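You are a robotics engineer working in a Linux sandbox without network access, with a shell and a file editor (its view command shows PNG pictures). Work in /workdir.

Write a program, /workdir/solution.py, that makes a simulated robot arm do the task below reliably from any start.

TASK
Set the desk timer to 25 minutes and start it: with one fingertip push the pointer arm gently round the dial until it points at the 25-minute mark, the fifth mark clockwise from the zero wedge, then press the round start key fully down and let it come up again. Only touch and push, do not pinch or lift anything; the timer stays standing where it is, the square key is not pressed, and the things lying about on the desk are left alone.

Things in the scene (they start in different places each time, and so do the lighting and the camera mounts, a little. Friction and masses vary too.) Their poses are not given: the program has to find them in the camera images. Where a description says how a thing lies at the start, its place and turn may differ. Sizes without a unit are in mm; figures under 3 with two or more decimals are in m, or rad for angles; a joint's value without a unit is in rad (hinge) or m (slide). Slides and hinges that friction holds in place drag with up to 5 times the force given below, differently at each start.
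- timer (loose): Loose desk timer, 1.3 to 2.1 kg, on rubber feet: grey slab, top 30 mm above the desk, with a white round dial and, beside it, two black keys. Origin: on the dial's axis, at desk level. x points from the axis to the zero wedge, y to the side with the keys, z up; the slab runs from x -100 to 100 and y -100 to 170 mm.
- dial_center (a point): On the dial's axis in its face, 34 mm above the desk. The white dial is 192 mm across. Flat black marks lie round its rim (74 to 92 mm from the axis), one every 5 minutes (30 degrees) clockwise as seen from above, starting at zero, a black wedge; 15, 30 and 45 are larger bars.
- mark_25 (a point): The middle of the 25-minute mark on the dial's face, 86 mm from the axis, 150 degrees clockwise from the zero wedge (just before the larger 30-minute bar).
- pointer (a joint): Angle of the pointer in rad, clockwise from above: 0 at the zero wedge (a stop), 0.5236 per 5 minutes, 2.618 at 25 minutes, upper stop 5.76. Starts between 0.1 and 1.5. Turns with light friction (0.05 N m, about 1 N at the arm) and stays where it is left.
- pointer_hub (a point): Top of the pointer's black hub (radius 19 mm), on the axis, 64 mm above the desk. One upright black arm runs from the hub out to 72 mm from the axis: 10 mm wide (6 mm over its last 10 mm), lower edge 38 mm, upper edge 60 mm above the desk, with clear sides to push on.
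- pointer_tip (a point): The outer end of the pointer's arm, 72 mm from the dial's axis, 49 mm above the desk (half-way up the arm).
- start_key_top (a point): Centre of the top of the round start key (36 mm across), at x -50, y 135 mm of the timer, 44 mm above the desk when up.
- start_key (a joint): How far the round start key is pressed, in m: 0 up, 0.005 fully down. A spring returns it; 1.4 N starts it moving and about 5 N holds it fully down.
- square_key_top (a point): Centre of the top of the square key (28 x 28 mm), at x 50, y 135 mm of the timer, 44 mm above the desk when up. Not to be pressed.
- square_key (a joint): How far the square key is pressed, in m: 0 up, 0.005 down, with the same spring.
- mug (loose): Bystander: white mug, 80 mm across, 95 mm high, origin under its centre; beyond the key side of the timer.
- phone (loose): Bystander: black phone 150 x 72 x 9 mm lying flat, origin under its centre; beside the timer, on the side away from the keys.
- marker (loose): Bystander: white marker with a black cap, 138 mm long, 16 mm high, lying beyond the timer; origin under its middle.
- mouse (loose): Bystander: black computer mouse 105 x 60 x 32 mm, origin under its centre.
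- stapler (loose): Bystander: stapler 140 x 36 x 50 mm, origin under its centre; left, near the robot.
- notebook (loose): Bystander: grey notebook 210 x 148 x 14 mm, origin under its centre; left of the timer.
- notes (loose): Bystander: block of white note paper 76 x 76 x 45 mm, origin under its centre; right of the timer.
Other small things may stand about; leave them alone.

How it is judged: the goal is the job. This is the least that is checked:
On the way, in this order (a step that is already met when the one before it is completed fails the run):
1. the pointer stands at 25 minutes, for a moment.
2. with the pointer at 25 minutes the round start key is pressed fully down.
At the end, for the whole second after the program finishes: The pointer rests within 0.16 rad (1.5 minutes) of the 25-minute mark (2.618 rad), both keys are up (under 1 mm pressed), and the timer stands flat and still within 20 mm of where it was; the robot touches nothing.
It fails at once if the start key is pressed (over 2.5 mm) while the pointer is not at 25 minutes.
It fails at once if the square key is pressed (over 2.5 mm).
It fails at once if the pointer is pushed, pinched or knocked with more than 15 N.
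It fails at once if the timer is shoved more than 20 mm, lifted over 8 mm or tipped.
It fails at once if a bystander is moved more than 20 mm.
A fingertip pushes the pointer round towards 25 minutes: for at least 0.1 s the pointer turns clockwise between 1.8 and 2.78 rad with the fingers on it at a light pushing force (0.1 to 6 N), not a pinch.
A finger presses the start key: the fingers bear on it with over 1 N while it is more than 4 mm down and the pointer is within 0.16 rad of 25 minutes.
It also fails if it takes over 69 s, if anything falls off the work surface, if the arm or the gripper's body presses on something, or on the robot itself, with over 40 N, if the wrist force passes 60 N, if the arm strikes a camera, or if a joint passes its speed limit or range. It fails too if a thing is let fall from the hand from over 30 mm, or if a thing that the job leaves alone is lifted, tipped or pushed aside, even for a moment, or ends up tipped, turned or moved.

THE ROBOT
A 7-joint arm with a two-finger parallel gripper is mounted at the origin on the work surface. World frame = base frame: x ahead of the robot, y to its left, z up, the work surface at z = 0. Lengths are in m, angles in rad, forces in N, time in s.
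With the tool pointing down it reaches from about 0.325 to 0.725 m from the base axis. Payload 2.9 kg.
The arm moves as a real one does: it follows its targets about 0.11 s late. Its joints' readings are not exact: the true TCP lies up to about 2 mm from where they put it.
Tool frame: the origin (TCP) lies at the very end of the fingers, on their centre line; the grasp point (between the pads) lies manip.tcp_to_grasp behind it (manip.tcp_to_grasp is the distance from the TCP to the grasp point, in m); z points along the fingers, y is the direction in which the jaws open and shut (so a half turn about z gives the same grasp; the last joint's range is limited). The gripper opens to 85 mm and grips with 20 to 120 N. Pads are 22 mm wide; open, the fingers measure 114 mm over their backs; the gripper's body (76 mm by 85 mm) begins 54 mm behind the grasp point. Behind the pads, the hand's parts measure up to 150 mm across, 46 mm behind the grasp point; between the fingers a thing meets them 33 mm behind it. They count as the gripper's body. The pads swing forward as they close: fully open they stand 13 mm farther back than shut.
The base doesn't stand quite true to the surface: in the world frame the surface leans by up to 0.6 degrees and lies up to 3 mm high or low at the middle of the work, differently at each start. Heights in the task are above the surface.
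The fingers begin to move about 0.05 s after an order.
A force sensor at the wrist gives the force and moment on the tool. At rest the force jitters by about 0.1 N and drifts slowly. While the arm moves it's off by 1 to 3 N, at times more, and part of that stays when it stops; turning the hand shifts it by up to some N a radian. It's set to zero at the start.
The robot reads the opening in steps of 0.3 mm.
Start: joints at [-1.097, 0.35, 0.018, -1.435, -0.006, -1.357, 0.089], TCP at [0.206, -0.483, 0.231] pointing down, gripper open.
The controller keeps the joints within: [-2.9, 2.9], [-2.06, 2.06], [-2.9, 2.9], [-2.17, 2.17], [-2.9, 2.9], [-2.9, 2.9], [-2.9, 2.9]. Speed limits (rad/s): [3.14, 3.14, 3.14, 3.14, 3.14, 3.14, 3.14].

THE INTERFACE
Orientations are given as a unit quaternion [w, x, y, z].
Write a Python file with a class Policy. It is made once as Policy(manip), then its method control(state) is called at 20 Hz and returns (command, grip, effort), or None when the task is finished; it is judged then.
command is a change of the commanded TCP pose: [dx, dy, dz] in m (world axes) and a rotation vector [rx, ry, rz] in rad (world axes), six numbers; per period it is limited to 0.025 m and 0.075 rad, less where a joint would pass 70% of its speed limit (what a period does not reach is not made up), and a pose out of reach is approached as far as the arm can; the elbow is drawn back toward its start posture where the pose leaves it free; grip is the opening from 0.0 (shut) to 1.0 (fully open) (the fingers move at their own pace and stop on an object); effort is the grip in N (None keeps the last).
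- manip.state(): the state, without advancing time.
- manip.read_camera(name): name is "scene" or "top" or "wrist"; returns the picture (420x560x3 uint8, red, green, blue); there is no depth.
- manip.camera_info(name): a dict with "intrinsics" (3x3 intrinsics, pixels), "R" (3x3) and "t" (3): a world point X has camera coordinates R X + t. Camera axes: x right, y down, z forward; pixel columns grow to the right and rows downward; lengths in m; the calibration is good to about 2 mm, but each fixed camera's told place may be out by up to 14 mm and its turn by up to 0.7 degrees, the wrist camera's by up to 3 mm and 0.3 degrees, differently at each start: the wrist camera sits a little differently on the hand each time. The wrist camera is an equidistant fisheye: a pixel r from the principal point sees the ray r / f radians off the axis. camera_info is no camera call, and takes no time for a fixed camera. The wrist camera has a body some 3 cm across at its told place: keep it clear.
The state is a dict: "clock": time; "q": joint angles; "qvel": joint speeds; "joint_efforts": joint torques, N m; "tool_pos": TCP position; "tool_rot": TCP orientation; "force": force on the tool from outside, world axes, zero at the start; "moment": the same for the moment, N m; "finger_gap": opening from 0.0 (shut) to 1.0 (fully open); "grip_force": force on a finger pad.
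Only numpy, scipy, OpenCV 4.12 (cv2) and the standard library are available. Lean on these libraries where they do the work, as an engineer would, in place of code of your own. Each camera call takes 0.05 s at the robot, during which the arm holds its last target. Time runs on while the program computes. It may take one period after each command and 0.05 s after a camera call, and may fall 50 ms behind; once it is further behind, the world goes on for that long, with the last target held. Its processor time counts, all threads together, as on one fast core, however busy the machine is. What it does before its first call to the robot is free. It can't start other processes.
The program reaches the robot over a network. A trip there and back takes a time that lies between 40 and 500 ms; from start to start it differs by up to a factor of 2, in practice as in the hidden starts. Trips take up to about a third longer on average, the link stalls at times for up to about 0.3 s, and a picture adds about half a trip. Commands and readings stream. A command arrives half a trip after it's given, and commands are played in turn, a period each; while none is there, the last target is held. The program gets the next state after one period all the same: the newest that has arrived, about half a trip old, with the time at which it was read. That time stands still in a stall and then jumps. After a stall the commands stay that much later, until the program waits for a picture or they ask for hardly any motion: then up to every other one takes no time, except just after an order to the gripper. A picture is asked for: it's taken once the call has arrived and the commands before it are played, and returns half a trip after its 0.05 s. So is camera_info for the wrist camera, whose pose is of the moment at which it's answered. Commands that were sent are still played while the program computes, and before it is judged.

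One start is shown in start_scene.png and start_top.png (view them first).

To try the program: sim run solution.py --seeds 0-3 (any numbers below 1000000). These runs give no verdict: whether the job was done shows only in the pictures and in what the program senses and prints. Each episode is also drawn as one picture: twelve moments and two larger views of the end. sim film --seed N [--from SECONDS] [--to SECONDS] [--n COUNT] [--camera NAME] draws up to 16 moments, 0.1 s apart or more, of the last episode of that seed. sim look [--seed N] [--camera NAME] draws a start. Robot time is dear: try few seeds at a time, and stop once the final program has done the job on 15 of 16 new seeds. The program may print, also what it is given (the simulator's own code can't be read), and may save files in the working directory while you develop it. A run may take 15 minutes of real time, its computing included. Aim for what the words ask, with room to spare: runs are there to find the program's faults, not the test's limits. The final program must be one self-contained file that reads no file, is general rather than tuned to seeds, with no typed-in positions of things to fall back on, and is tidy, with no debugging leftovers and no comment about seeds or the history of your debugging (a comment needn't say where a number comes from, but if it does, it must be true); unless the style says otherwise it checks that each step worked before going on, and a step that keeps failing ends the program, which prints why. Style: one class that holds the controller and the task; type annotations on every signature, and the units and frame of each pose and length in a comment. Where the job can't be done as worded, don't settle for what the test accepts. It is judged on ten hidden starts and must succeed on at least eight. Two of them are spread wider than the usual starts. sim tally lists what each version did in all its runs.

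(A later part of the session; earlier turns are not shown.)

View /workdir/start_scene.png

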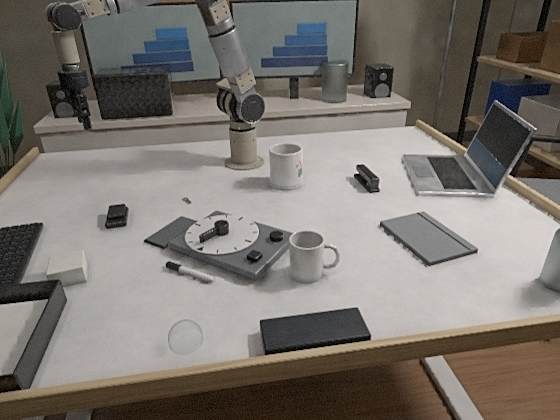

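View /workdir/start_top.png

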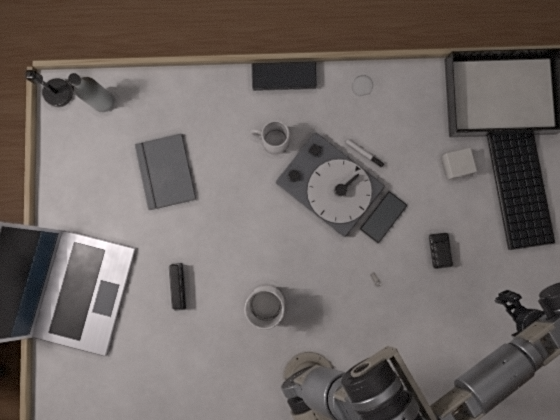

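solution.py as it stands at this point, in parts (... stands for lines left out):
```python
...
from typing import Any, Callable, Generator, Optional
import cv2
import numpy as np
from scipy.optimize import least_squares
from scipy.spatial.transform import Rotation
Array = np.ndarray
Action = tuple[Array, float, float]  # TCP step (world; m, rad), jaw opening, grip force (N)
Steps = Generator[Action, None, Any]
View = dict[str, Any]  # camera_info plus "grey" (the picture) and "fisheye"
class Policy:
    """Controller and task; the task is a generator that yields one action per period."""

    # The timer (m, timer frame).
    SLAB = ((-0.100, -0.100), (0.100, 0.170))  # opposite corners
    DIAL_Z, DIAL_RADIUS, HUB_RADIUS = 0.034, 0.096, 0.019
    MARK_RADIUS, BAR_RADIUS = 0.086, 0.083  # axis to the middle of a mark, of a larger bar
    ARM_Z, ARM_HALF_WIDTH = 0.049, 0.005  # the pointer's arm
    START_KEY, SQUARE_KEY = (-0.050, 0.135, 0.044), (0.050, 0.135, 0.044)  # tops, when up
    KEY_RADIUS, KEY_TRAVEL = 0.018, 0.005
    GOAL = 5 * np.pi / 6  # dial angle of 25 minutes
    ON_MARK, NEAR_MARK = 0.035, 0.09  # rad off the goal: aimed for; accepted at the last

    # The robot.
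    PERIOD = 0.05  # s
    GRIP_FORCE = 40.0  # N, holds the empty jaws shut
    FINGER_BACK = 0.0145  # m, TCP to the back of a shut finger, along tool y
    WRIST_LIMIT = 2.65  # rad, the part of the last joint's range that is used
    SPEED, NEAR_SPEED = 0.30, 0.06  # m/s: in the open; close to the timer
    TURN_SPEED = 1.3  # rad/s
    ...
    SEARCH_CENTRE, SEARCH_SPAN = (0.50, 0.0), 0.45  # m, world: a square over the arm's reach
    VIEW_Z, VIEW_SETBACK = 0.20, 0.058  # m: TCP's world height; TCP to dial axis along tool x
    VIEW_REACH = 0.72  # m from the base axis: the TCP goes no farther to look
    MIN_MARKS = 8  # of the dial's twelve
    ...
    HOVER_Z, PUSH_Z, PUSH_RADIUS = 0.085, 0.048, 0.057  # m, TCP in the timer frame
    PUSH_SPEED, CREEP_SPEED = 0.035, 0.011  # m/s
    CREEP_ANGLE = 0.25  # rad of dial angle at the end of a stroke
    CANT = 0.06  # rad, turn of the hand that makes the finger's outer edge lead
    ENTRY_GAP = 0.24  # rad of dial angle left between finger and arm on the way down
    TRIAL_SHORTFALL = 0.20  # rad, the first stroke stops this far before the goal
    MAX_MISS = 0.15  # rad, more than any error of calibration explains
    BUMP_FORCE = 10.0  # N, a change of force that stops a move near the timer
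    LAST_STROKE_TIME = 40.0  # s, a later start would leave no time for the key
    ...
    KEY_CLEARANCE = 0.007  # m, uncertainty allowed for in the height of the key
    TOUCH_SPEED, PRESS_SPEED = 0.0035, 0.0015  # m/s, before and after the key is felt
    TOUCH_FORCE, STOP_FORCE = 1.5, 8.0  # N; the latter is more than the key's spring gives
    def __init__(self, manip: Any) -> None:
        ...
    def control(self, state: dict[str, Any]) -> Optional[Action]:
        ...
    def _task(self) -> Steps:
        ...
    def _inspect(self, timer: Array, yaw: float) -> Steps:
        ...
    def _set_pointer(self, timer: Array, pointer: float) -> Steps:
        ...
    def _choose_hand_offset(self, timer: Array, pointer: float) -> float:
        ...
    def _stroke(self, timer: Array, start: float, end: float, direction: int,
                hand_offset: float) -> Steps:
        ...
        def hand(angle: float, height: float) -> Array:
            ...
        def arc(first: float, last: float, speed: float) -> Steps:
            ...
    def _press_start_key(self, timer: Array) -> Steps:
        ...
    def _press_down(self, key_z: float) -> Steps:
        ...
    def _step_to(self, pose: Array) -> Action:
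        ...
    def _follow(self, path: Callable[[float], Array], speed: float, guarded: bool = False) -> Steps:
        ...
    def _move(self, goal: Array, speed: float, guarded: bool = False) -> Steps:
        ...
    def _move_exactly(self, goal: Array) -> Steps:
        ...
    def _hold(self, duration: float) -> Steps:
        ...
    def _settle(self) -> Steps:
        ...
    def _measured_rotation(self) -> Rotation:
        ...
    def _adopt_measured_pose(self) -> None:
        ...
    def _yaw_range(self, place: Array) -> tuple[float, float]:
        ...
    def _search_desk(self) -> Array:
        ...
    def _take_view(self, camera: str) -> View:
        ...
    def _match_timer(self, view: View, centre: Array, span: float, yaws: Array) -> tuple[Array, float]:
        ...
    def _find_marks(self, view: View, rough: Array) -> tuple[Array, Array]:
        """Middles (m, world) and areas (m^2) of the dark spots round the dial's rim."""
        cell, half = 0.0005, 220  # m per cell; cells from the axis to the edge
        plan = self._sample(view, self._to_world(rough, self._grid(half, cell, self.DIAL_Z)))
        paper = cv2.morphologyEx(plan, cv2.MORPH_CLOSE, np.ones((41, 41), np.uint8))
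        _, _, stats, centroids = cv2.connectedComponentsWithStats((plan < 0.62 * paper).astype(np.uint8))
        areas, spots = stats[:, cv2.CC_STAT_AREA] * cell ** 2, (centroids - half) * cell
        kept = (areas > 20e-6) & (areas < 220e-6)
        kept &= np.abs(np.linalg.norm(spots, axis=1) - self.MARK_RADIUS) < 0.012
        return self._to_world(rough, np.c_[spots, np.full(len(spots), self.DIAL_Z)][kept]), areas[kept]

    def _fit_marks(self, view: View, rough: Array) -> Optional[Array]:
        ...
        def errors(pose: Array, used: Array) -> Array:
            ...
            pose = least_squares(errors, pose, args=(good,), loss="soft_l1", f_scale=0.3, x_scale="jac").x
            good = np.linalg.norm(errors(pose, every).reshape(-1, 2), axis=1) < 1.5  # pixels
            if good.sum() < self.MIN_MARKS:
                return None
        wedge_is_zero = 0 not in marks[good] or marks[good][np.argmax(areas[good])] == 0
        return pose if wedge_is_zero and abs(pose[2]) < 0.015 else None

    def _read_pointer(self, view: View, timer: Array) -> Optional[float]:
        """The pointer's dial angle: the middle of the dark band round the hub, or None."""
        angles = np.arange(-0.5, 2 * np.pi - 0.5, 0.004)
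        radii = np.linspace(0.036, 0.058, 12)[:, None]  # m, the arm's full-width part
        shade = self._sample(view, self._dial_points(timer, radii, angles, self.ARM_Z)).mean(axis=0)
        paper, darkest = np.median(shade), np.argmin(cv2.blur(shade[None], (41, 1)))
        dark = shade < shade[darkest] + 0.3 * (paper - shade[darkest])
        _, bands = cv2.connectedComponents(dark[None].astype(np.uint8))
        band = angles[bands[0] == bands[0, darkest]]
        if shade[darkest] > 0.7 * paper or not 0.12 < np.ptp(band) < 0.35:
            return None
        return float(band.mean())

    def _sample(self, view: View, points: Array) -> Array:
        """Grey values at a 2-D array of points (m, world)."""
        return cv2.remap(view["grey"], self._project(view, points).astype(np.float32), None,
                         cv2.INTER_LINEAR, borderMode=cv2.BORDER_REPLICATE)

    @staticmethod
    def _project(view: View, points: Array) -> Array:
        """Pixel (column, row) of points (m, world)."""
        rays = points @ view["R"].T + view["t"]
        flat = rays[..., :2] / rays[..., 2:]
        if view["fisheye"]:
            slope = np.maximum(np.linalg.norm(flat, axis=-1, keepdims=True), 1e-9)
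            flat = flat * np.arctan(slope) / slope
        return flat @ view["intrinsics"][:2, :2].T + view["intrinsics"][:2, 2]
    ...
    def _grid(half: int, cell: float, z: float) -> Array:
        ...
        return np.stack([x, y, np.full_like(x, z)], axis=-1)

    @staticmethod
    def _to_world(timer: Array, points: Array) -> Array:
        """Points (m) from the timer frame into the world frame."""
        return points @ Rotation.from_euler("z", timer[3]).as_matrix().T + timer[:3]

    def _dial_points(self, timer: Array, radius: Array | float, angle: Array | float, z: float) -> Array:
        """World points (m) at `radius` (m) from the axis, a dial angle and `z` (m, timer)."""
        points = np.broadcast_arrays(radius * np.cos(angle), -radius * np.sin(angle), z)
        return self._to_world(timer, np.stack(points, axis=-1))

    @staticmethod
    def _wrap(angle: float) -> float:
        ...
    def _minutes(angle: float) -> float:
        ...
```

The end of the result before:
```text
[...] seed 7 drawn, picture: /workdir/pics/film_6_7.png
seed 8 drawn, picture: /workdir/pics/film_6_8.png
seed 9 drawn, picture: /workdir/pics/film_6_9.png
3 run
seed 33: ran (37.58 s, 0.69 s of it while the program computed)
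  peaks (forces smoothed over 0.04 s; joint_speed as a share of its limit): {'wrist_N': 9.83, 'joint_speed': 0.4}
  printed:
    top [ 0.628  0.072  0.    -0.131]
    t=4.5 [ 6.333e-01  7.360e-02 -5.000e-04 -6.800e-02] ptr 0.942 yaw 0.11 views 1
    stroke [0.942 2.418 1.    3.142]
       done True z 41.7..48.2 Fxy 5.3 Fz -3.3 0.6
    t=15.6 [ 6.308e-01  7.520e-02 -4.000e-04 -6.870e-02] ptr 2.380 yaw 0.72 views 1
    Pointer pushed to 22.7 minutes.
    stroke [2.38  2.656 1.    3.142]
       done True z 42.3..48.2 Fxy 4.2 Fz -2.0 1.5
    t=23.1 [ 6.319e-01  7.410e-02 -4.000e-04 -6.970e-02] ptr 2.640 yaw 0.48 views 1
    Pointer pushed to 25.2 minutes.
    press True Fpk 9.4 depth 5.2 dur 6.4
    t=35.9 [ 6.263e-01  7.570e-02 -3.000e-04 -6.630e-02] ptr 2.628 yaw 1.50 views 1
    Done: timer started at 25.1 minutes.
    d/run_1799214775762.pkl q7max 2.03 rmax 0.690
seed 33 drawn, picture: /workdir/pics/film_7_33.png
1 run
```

```bash
cd /workdir; cat > off2.py <<'E'
import pickle,cv2,numpy as np,glob,sys
from solution import Policy
P=Policy(None);Y=np.linspace(-np.pi,np.pi,48,endpoint=False);T=[]
for f in sorted(glob.glob('d/run_*'))[int(sys.argv[1]):]:
    L,V=pickle.load(open(f,'rb'))
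    t,sc=P._match_timer(V[0],np.array([.5,0]),.45,Y);row=[]
    for v in V[1:]:
        r,sc=P._match_timer(v,t[:2],.05,t[3:]);sp,ar=P._find_marks(v,r);ft=P._fit_marks(v,r)
        p=None if ft is None else P._read_pointer(v,ft)
        print(f[-8:],r.round(3),'%.2f'%sc,len(sp),(ar*1e6).round(),None if ft is None else ft.round(4),p)
        im=cv2.cvtColor(v['grey'].astype('u1'),8)
        for u in P._project(v,sp): cv2.circle(im,tuple(u.round().astype(int)),2,(0,0,255),-1)
        if p is not None:
            u=P._project(v,P._dial_points(ft,np.array([0,.072]),p,.06)).round().astype(int);cv2.line(im,tuple(u[0]),tuple(u[1]),(0,255,0))
        row.append(im[:320,100:470])
    T.append(np.hstack((row+[row[0]*0]*4)[:4]))
cv2.imwrite('m.png',np.vstack(T[:5]))
E
python off2.py 0
```

View /workdir/m.png

```text
7533.pkl [ 0.592 -0.128  0.     0.   ] 0.79 13 [ 22.  85.  34.  35.  31.  34.  84. 184.  35.  29.  30.  35.  87.] [ 0.5935 -0.1282  0.0043  0.0491] 1.2840000000000016
7533.pkl [ 0.592 -0.128  0.     0.   ] 0.78 13 [ 81.  38.  36.  34.  35.  81. 185. 144.  32.  30.  32.  36.  88.] [ 0.5912 -0.1287  0.0042  0.0495] 2.3620000000000028
7533.pkl [ 0.592 -0.128  0.     0.   ] 0.79 12 [ 82.  90.  32.  35.  34.  88. 187.  33.  31.  34.  34.  84.] [ 0.5917 -0.1277  0.0043  0.0502] 2.5780000000000025
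7533.pkl [ 0.592 -0.132  0.     0.   ] 0.79 14 [ 87.  66.  37.  34.  30.  34.  83. 184.  43.  35.  32.  31.  37.  88.] [ 0.5901 -0.1305  0.0044  0.0493] 2.5780000000000025
7642.pkl [ 0.36   0.34   0.    -2.225] 0.79 14 [ 88.  34.  34.  32.  35. 187.  88.  89.  35.  32.  32.  36.  88.  21.] [ 0.3608  0.3411  0.0051 -2.2218] None
7642.pkl [ 0.364  0.34   0.    -2.225] 0.79 15 [ 81.  34.  38.  32. 184.  90.  62.  32.  31.  20.  41.  33.  36.  88.
  35.] [ 0.3631  0.3408  0.0054 -2.2219] None
7642.pkl [ 0.364  0.34   0.    -2.225] 0.78 11 [ 87.  33.  35.  32. 189.  87.  33.  32.  34.  36.  90.] [ 0.3651  0.3406  0.0055 -2.2214] None
9912.pkl [ 0.496  0.184  0.    -2.749] 0.68 13 [ 96.  94.  32.  35.  36.  33. 193.  91.  31.  35.  38.  33.  94.] [ 4.9830e-01  1.8590e-01  1.9000e-03 -2.7899e+00] None
9912.pkl [ 0.5    0.184  0.    -2.749] 0.73 13 [ 77.  85.  32.  38.  36.  32. 187.  84.  33.  35.  32.  33.  88.] [ 5.0050e-01  1.8440e-01  1.9000e-03 -2.7917e+00] None
9912.pkl [ 0.496  0.184  0.    -2.749] 0.69 14 [ 96.  75.  32.  35.  34.  32. 191.  88. 212.  31.  37.  40.  33.  91.] [ 4.9810e-01  1.8550e-01  1.9000e-03 -2.7895e+00] None
0213.pkl [ 0.564  0.136  0.    -2.356] 0.71 11 [ 75.  29.  30.  35.  80. 178.  30.  32.  29.  33.  84.] [ 5.6580e-01  1.3790e-01  1.5000e-03 -2.2529e+00] None
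0213.pkl [ 0.564  0.136  0.    -2.356] 0.73 13 [ 83.  56.  30. 152.  26.  35.  82. 176.  32.  32.  29.  36.  87.] [ 5.6630e-01  1.3510e-01  1.3000e-03 -2.2546e+00] None
0213.pkl [ 0.564  0.136  0.    -2.356] 0.73 13 [ 77.  28. 148. 146.  30.  34.  80. 178.  32.  32.  28.  38.  85.] [ 5.656e-01  1.360e-01  1.600e-03 -2.257e+00] None
5762.pkl [ 0.632  0.072  0.    -0.131] 0.77 14 [136.  86.  33.  45.  31.  35.  85. 181. 211.  34.  34.  28.  35.  86.] [ 6.333e-01  7.360e-02 -5.000e-04 -6.800e-02] 0.9420000000000013
5762.pkl [ 0.632  0.076  0.    -0.131] 0.77 14 [ 66.  83.  37.  36.  33.  30.  33.  80. 180.  32.  31.  30.  34.  83.] [ 6.308e-01  7.520e-02 -5.000e-04 -6.880e-02] 2.3800000000000026
5762.pkl [ 0.632  0.072  0.    -0.131] 0.76 13 [ 80.  83.  32.  36.  32.  33.  82. 178.  32.  30.  28.  33.  82.] [ 6.319e-01  7.410e-02 -3.000e-04 -6.960e-02] 2.6400000000000023
5762.pkl [ 0.628  0.076  0.    -0.131] 0.78 13 [ 50.  86.  34.  32.  30.  34.  80. 179.  33.  31.  30.  34.  79.] [ 6.263e-01  7.570e-02 -4.000e-04 -6.640e-02] 2.628000000000003
```

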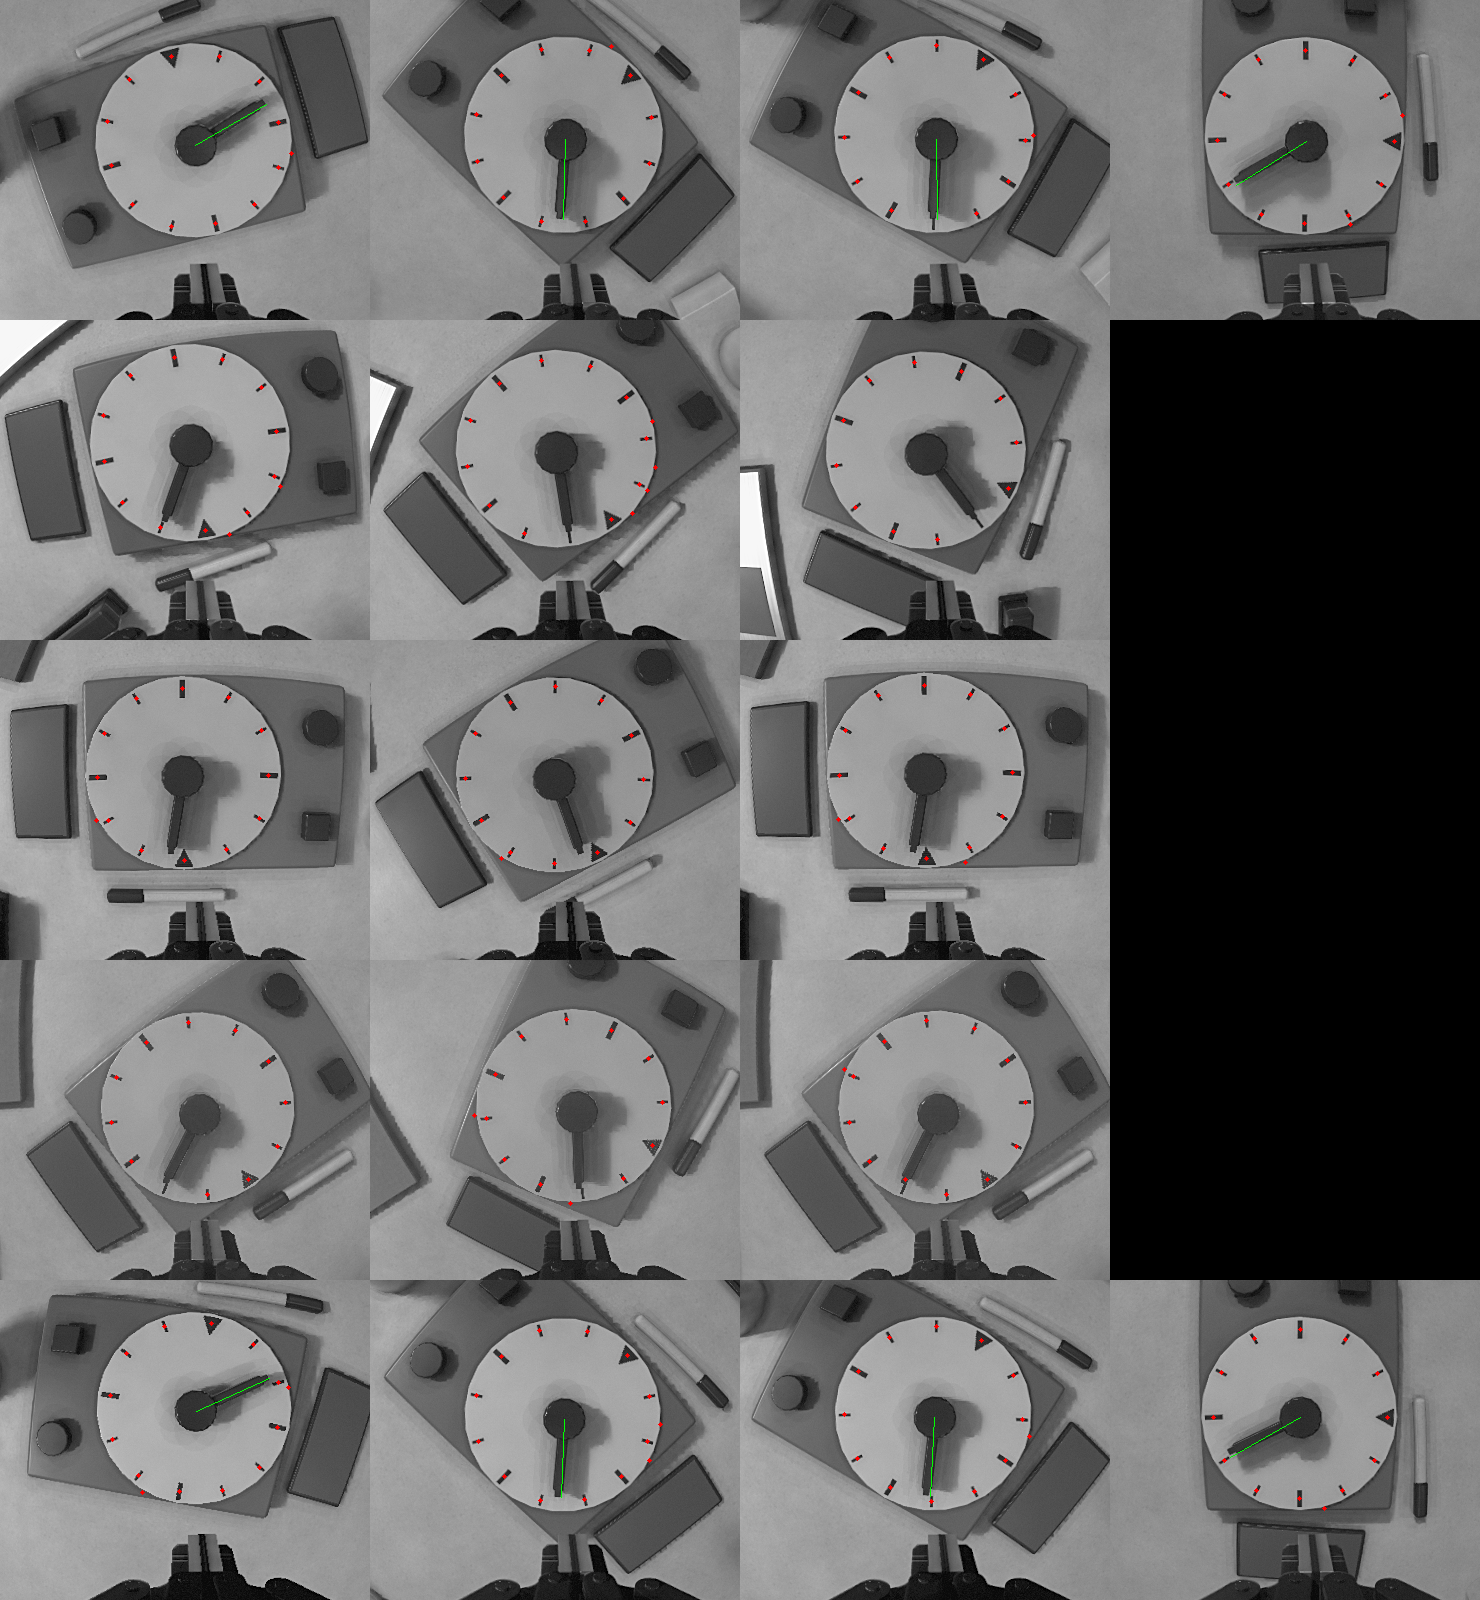

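```bash
cd /workdir; python - <<'E'
s=open('solution.py').read()
def rep(a,b):
    global s
    assert s.count(a)==1,a
    s=s.replace(a,b)
def block(a,b,new):
    global s
    i=s.index(a);j=s.index(b,i); s=s[:i]+new+s[j:]
block("    def _read_pointer","    def _sample",'''    def _read_pointer(self, view: View, timer: Array) -> Optional[float]:
        """The dial angle at which the arm's outline best fits the picture, or None.

        The arm's shadow can be nearly as dark as the arm, so both of its edges are matched.
        """
        angles = np.arange(0, 2 * np.pi, 0.004) - 0.3
        radii = np.linspace(0.028, 0.060, 24)[:, None]  # m, the arm's full-width part
        camera = -view["R"].T @ view["t"] - timer[:3]  # m from the timer's origin, world axes
        contrasts = []
        for side in (-1, 1):
            normal = side * self._dial_points(timer * [0, 0, 0, 1], 1.0, angles + np.pi / 2, 0.0)
            # A side that faces the camera is outlined by its lower edge, else by its upper.
            height = np.where(normal @ camera > self.ARM_HALF_WIDTH, *self.ARM_EDGES_Z)
            edge = self._dial_points(timer, radii, angles, height) + self.ARM_HALF_WIDTH * normal
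            outside, inside = (self._sample(view, edge + gap * normal) + 1 for gap in (0.001, -0.001))
            contrasts.append(np.log(outside / inside).mean(axis=0))
        fit = np.sqrt(np.prod(np.maximum(contrasts, 0), axis=0))
        best = np.argmax(fit)
        rival = fit[np.abs(angles - angles[best]) > 0.15].max()
        return float(angles[best]) if fit[best] > max(0.1, 1.5 * rival) else None

''')
rep("    ARM_Z, ARM_HALF_WIDTH = 0.049, 0.005  # the pointer's arm","    ARM_EDGES_Z, ARM_HALF_WIDTH = (0.038, 0.060), 0.005  # the pointer's arm")
rep("kept = (areas > 20e-6) & (areas < 220e-6)\n","lengths = stats[:, [cv2.CC_STAT_WIDTH, cv2.CC_STAT_HEIGHT]].max(axis=1) * cell\n        kept = (areas > 20e-6) & (lengths < 0.024)\n")
rep("angle: Array | float, z: float) -> Array:","angle: Array | float,\n                     z: Array | float) -> Array:")
open('solution.py','w').write(s)
open('soldbg.py','w').write(s.replace("        return float(angles[best]) if","        print('    fit %.2f rival %.2f'%(fit[best],rival),np.array(contrasts)[:,best].round(2))\n        return float(angles[best]) if"))
E
sed -i 's/from solution/from soldbg/; s/row.append(im\[:320,100:470\])/row.append(cv2.resize(im[50:250,185:385],None,fx=2,fy=2,interpolation=0))/' off2.py; python off2.py 0
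```

View /workdir/m.png

```text
    fit 0.18 rival 0.13 [0.46 0.07]
7533.pkl [ 0.592 -0.128  0.     0.   ] 0.79 13 [ 22.  85.  34.  35.  31.  34.  84. 184.  35.  29.  30.  35.  87.] [ 0.5935 -0.1282  0.0043  0.0491] None
    fit 0.83 rival 0.08 [0.77 0.89]
7533.pkl [ 0.592 -0.128  0.     0.   ] 0.78 12 [ 81.  38.  36.  34.  35.  81. 185.  32.  30.  32.  36.  88.] [ 0.5912 -0.1287  0.0042  0.0495] 2.4120000000000004
    fit 0.76 rival 0.06 [0.74 0.79]
7533.pkl [ 0.592 -0.128  0.     0.   ] 0.79 11 [ 82.  32.  35.  34.  88. 187.  33.  31.  34.  34.  84.] [ 0.5917 -0.1277  0.0043  0.0502] 2.632
    fit 0.28 rival 0.05 [0.23 0.35]
7533.pkl [ 0.592 -0.132  0.     0.   ] 0.79 12 [ 87.  37.  34.  30.  34.  83. 184.  35.  32.  31.  37.  88.] [ 0.5901 -0.1305  0.0044  0.0493] 2.62
    fit 0.75 rival 0.04 [0.65 0.86]
7642.pkl [ 0.36   0.34   0.    -2.225] 0.79 13 [ 88.  34.  34.  32.  35. 187.  88.  35.  32.  32.  36.  88.  21.] [ 0.3608  0.3411  0.0051 -2.2218] 0.516
    fit 0.75 rival 0.03 [0.59 0.94]
7642.pkl [ 0.364  0.34   0.    -2.225] 0.79 13 [ 81.  34.  38.  32. 184.  90.  32.  31.  20.  41.  33.  36.  88.] [ 0.3631  0.3408  0.0054 -2.2219] 0.516
    fit 0.60 rival 0.04 [0.53 0.7 ]
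7642.pkl [ 0.364  0.34   0.    -2.225] 0.78 11 [ 87.  33.  35.  32. 189.  87.  33.  32.  34.  36.  90.] [ 0.3651  0.3406  0.0055 -2.2214] 0.52
    fit 0.66 rival 0.04 [0.71 0.61]
9912.pkl [ 0.496  0.184  0.    -2.749] 0.68 12 [ 94.  32.  35.  36.  33. 193.  91.  31.  35.  38.  33.  94.] [ 4.9830e-01  1.8590e-01  1.9000e-03 -2.7899e+00] 0.17600000000000005
    fit 0.63 rival 0.06 [0.67 0.6 ]
9912.pkl [ 0.5    0.184  0.    -2.749] 0.73 12 [ 85.  32.  38.  36.  32. 187.  84.  33.  35.  32.  33.  88.] [ 5.0050e-01  1.8440e-01  1.9000e-03 -2.7917e+00] 0.18
    fit 0.67 rival 0.05 [0.75 0.6 ]
9912.pkl [ 0.496  0.184  0.    -2.749] 0.69 12 [ 75.  32.  35.  34.  32. 191.  88.  31.  37.  40.  33.  91.] [ 4.9810e-01  1.8550e-01  1.9000e-03 -2.7895e+00] 0.17600000000000005
    fit 0.11 rival 0.03 [0.03 0.4 ]
0213.pkl [ 0.564  0.136  0.    -2.356] 0.71 11 [ 75.  29.  30.  35.  80. 178.  30.  32.  29.  33.  84.] [ 5.6580e-01  1.3790e-01  1.5000e-03 -2.2529e+00] 1.056
    fit 0.34 rival 0.02 [0.24 0.49]
0213.pkl [ 0.564  0.136  0.    -2.356] 0.73 12 [ 83.  56.  30.  26.  35.  82. 176.  32.  32.  29.  36.  87.] [ 5.6630e-01  1.3510e-01  1.3000e-03 -2.2546e+00] 1.1
    fit 0.14 rival 0.03 [0.16 0.12]
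0213.pkl [ 0.564  0.136  0.    -2.356] 0.73 12 [ 77.  28. 148.  30.  34.  80. 178.  32.  32.  28.  38.  85.] [ 5.656e-01  1.360e-01  1.600e-03 -2.257e+00] 1.096
    fit 0.47 rival 0.09 [0.51 0.44]
5762.pkl [ 0.632  0.072  0.    -0.131] 0.77 12 [ 86.  33.  45.  31.  35.  85. 181.  34.  34.  28.  35.  86.] [ 6.333e-01  7.360e-02 -5.000e-04 -6.800e-02] 0.9279999999999999
    fit 0.81 rival 0.04 [0.73 0.9 ]
5762.pkl [ 0.632  0.076  0.    -0.131] 0.77 13 [ 83.  37.  36.  33.  30.  33.  80. 180.  32.  31.  30.  34.  83.] [ 6.308e-01  7.520e-02 -5.000e-04 -6.880e-02] 2.4320000000000004
    fit 0.70 rival 0.04 [0.71 0.69]
5762.pkl [ 0.632  0.072  0.    -0.131] 0.76 12 [ 83.  32.  36.  32.  33.  82. 178.  32.  30.  28.  33.  82.] [ 6.319e-01  7.410e-02 -3.000e-04 -6.960e-02] 2.7
    fit 0.42 rival 0.03 [0.49 0.37]
5762.pkl [ 0.628  0.076  0.    -0.131] 0.78 13 [ 50.  86.  34.  32.  30.  34.  80. 179.  33.  31.  30.  34.  79.] [ 6.263e-01  7.570e-02 -4.000e-04 -6.640e-02] 2.696
```

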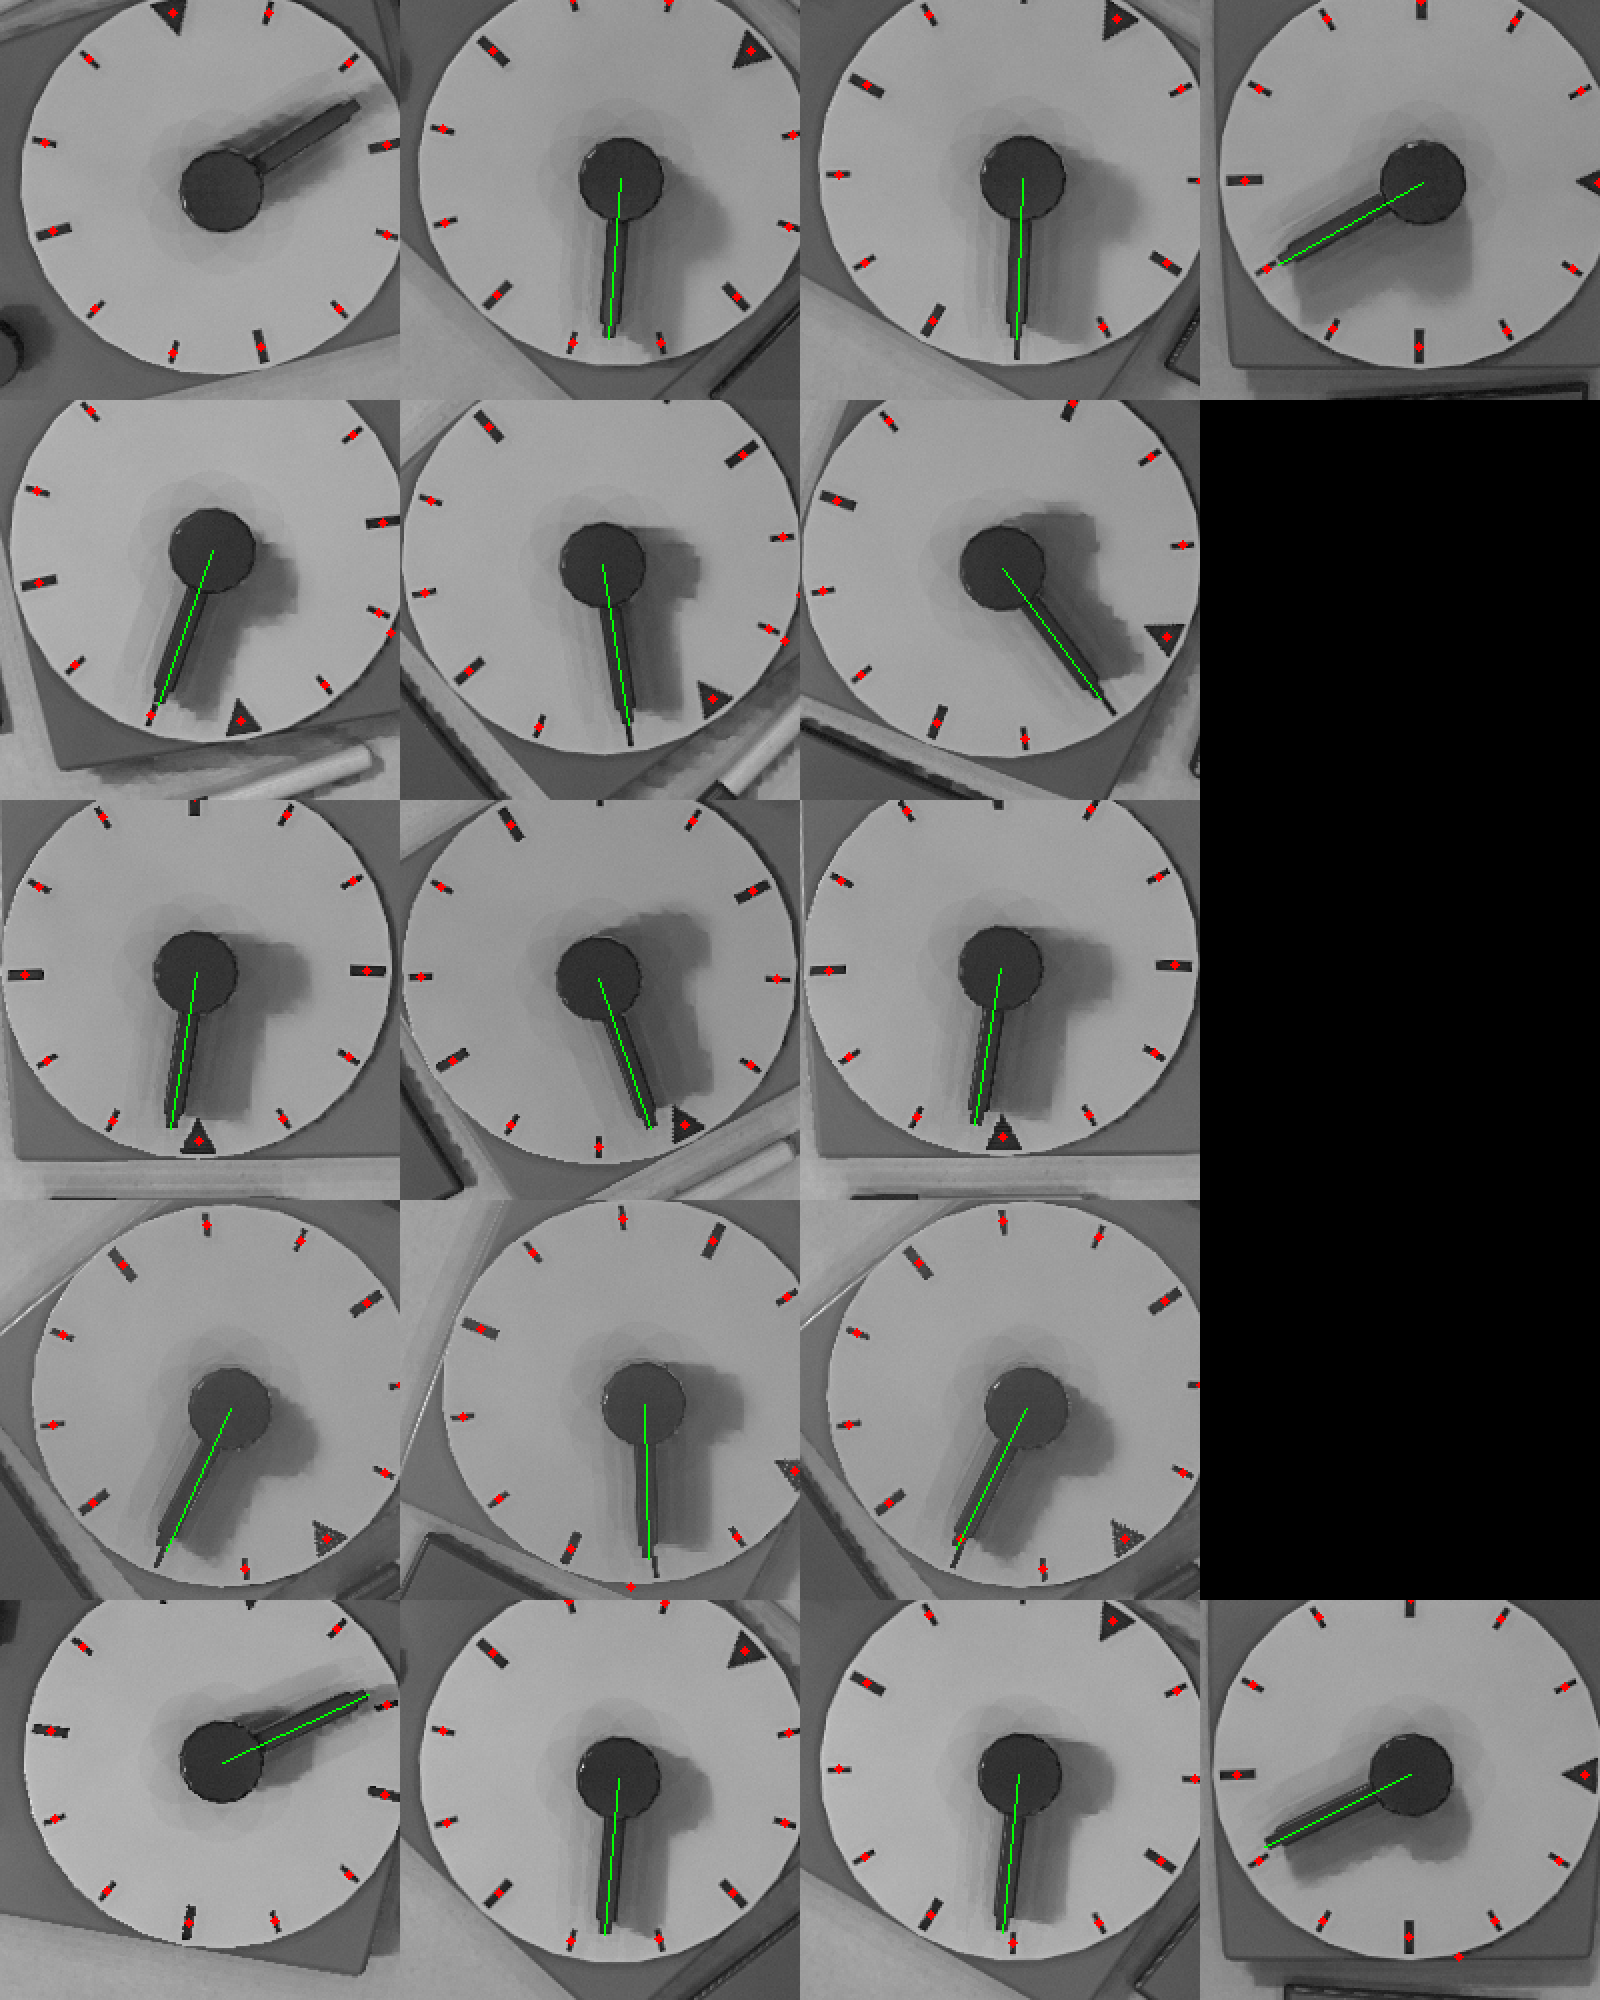

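```bash
cd /workdir; cat > off3.py <<'E'
import pickle,cv2,numpy as np,glob,sys
from solution import Policy
np.set_printoptions(linewidth=250,suppress=True)
P=Policy(None);Y=np.linspace(-np.pi,np.pi,48,endpoint=False);T=[]
F=sorted(glob.glob('d/run_*'))
for fi,vi,a in((0,1,1.25),(0,3,2.632),(0,4,2.632),(3,1,1.1),(3,2,1.1),(3,3,1.1),(4,1,.928),(4,4,2.7)):
    L,V=pickle.load(open(F[fi],'rb'));v=V[vi]
    t,sc=P._match_timer(V[0],np.array([.5,0]),.45,Y)
    r,sc=P._match_timer(v,t[:2],.05,t[3:]);ft=P._fit_marks(v,r)
    p=ft+[0,0,0,-a]; cam=-v['R'].T@v['t']-ft[:3]; n=np.array([-np.sin(p[3]),np.cos(p[3]),0])
    g=P._grid(200,.0002,.06)[80:-80];g[...,0]+=.045
    im=P._sample(v,P._to_world(p,g));T.append(np.clip(im*1.6,0,255))
    print(fi,vi,'cam lat %.1f'%(cam@n*1e3),im[60:181:5,120:270].mean(1).round().astype(int))
cv2.imwrite('m.png',np.vstack([np.hstack(T[:4]),np.hstack(T[4:])]).astype('u1'))
E
python off3.py
```

View /workdir/m.png

```text
0 1 cam lat 28.9 [102 101 101  98  90  85  83  82  68  52  62  61  59  57  55  54  46  49  84  82  83  83  88  97 111]
0 3 cam lat -9.7 [149 144 138 133 132 134 131  87  52  57  62  64  66  66  65  50  43  84  90  88  90  93  96 100 100]
0 4 cam lat -26.6 [136 122 121 118 114 114 111  70  53  55  57  57  57  55  53  41  49  77  81  82  82  87  92  92  90]
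3 1 cam lat -29.0 [134 122 125 123 120 120 117  81  74  65  65  65  66  66  67  64  68  81  79  81  82  83  90  89  89]
3 2 cam lat -17.5 [136 129 128 125 127 128 117  79  69  63  64  63  64  64  66  65  62  78  79  79  81  83  87  88  87]
3 3 cam lat -27.7 [135 123 125 124 120 119 118  79  73  66  65  65  65  66  67  65  64  82  80  81  83  86  91  90  89]
4 1 cam lat 19.4 [127 123 120 113 101  93  88  84  55  52  55  54  53  53  53  52  43  52  94 109 110 114 117 129 137]
4 4 cam lat -23.0 [143 135 126 126 120 120 114  72  71  52  51  51  51  51  51  44  42  70  75  77  77  80  85  86  86]
```

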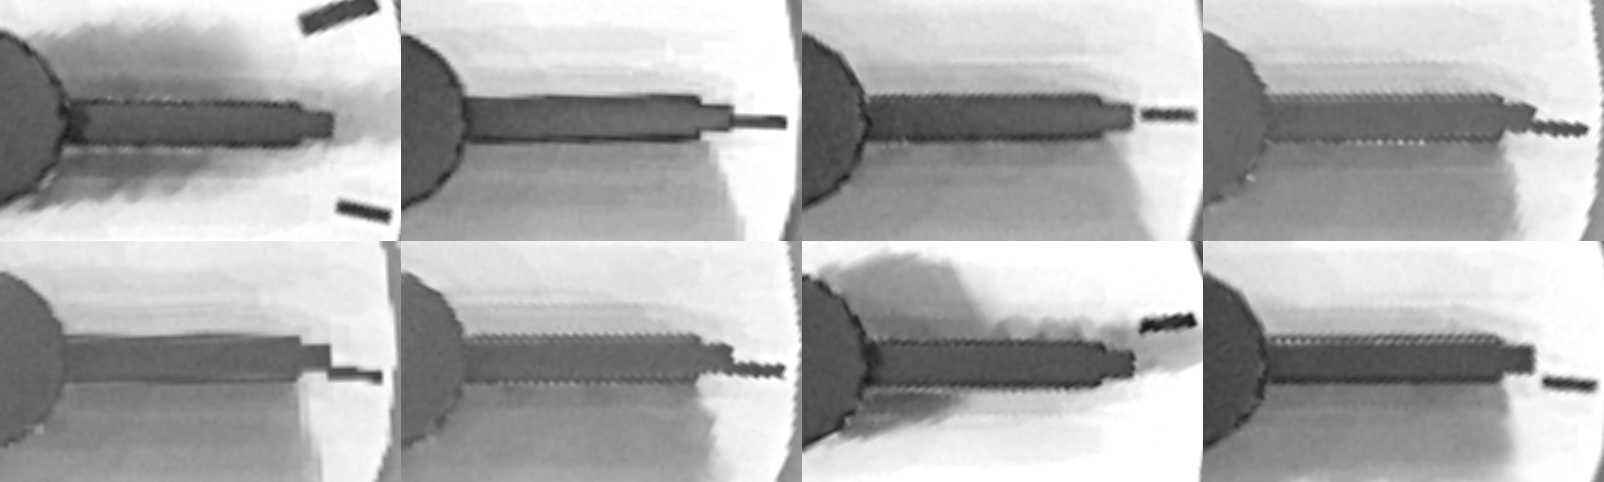

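```bash
cd /workdir; python - <<'E'
s=open('solution.py').read()
def rep(a,b):
    global s
    assert s.count(a)==1,a
    s=s.replace(a,b)
def block(a,b,new):
    global s
    i=s.index(a);j=s.index(b,i); s=s[:i]+new+s[j:]
block('        camera = -view["R"]',"        fit = np.sqrt",'''        middle = self._dial_points(timer, radii, angles, self.ARM_TOP_Z)
        across = self._dial_points(timer * [0, 0, 0, 1], 1.0, angles + np.pi / 2, 0.0)  # unit vectors

        def brightness(offset: float) -> Array:
            """Mean log grey value, per angle, on the line `offset` (m) beside the arm's middle."""
            return np.log1p(self._sample(view, middle + offset * across)).mean(axis=0)

        contrasts = [np.mean([brightness(side * (self.ARM_HALF_WIDTH + gap))
                              - brightness(side * (self.ARM_HALF_WIDTH - gap))
                              for gap in (0.001, 0.002)], axis=0) for side in (-1, 1)]
''')
rep("ARM_EDGES_Z, ARM_HALF_WIDTH = (0.038, 0.060), 0.005","ARM_TOP_Z, ARM_HALF_WIDTH = 0.060, 0.005")
rep("angle: Array | float,\n                     z: Array | float) -> Array:","angle: Array | float, z: float) -> Array:")
open('solution.py','w').write(s)
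open('soldbg.py','w').write(s.replace("        return float(angles[best]) if","        print('    fit %.2f rival %.2f'%(fit[best],rival),np.array(contrasts)[:,best].round(2))\n        return float(angles[best]) if"))
E
python off2.py 0 | sed 's/\] 0\..*\]//'
```

```text
    fit 0.48 rival 0.02 [0.59 0.4 ]
7533.pkl [ 0.592 -0.128  0.     0.    1.236
    fit 0.80 rival 0.08 [0.68 0.96]
7533.pkl [ 0.592 -0.128  0.     0.    2.4160000000000004
    fit 0.77 rival 0.05 [0.66 0.9 ]
7533.pkl [ 0.592 -0.128  0.     0.    2.636
    fit 0.68 rival 0.05 [0.63 0.74]
7533.pkl [ 0.592 -0.132  0.     0.    2.64
    fit 0.67 rival 0.03 [0.5  0.92]
7642.pkl [ 0.36   0.34   0.    -2.225 0.516
    fit 0.66 rival 0.03 [0.46 0.96]
7642.pkl [ 0.364  0.34   0.    -2.225 0.512
    fit 0.70 rival 0.03 [0.51 0.96]
7642.pkl [ 0.364  0.34   0.    -2.225 0.508
    fit 0.64 rival 0.02 [0.54 0.76]
9912.pkl [ 0.496  0.184  0.    -2.749 0.16400000000000003
    fit 0.63 rival 0.02 [0.53 0.74]
9912.pkl [ 0.5    0.184  0.    -2.749 0.16400000000000003
    fit 0.65 rival 0.02 [0.57 0.74]
9912.pkl [ 0.496  0.184  0.    -2.749 0.16800000000000004
    fit 0.34 rival 0.02 [0.21 0.53]
0213.pkl [ 0.564  0.136  0.    -2.356 1.1079999999999999
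    fit 0.37 rival 0.02 [0.22 0.62]
0213.pkl [ 0.564  0.136  0.    -2.356 1.104
    fit 0.35 rival 0.02 [0.23 0.53]
0213.pkl [ 0.564  0.136  0.    -2.356 1.1079999999999999
    fit 0.66 rival 0.00 [0.83 0.52]
5762.pkl [ 0.632  0.072  0.    -0.131 0.9159999999999999
    fit 0.79 rival 0.03 [0.66 0.94]
5762.pkl [ 0.632  0.076  0.    -0.131 2.4360000000000004
    fit 0.69 rival 0.01 [0.62 0.78]
5762.pkl [ 0.632  0.072  0.    -0.131 2.7
    fit 0.61 rival 0.02 [0.58 0.64]
5762.pkl [ 0.628  0.076  0.    -0.131 2.704
```

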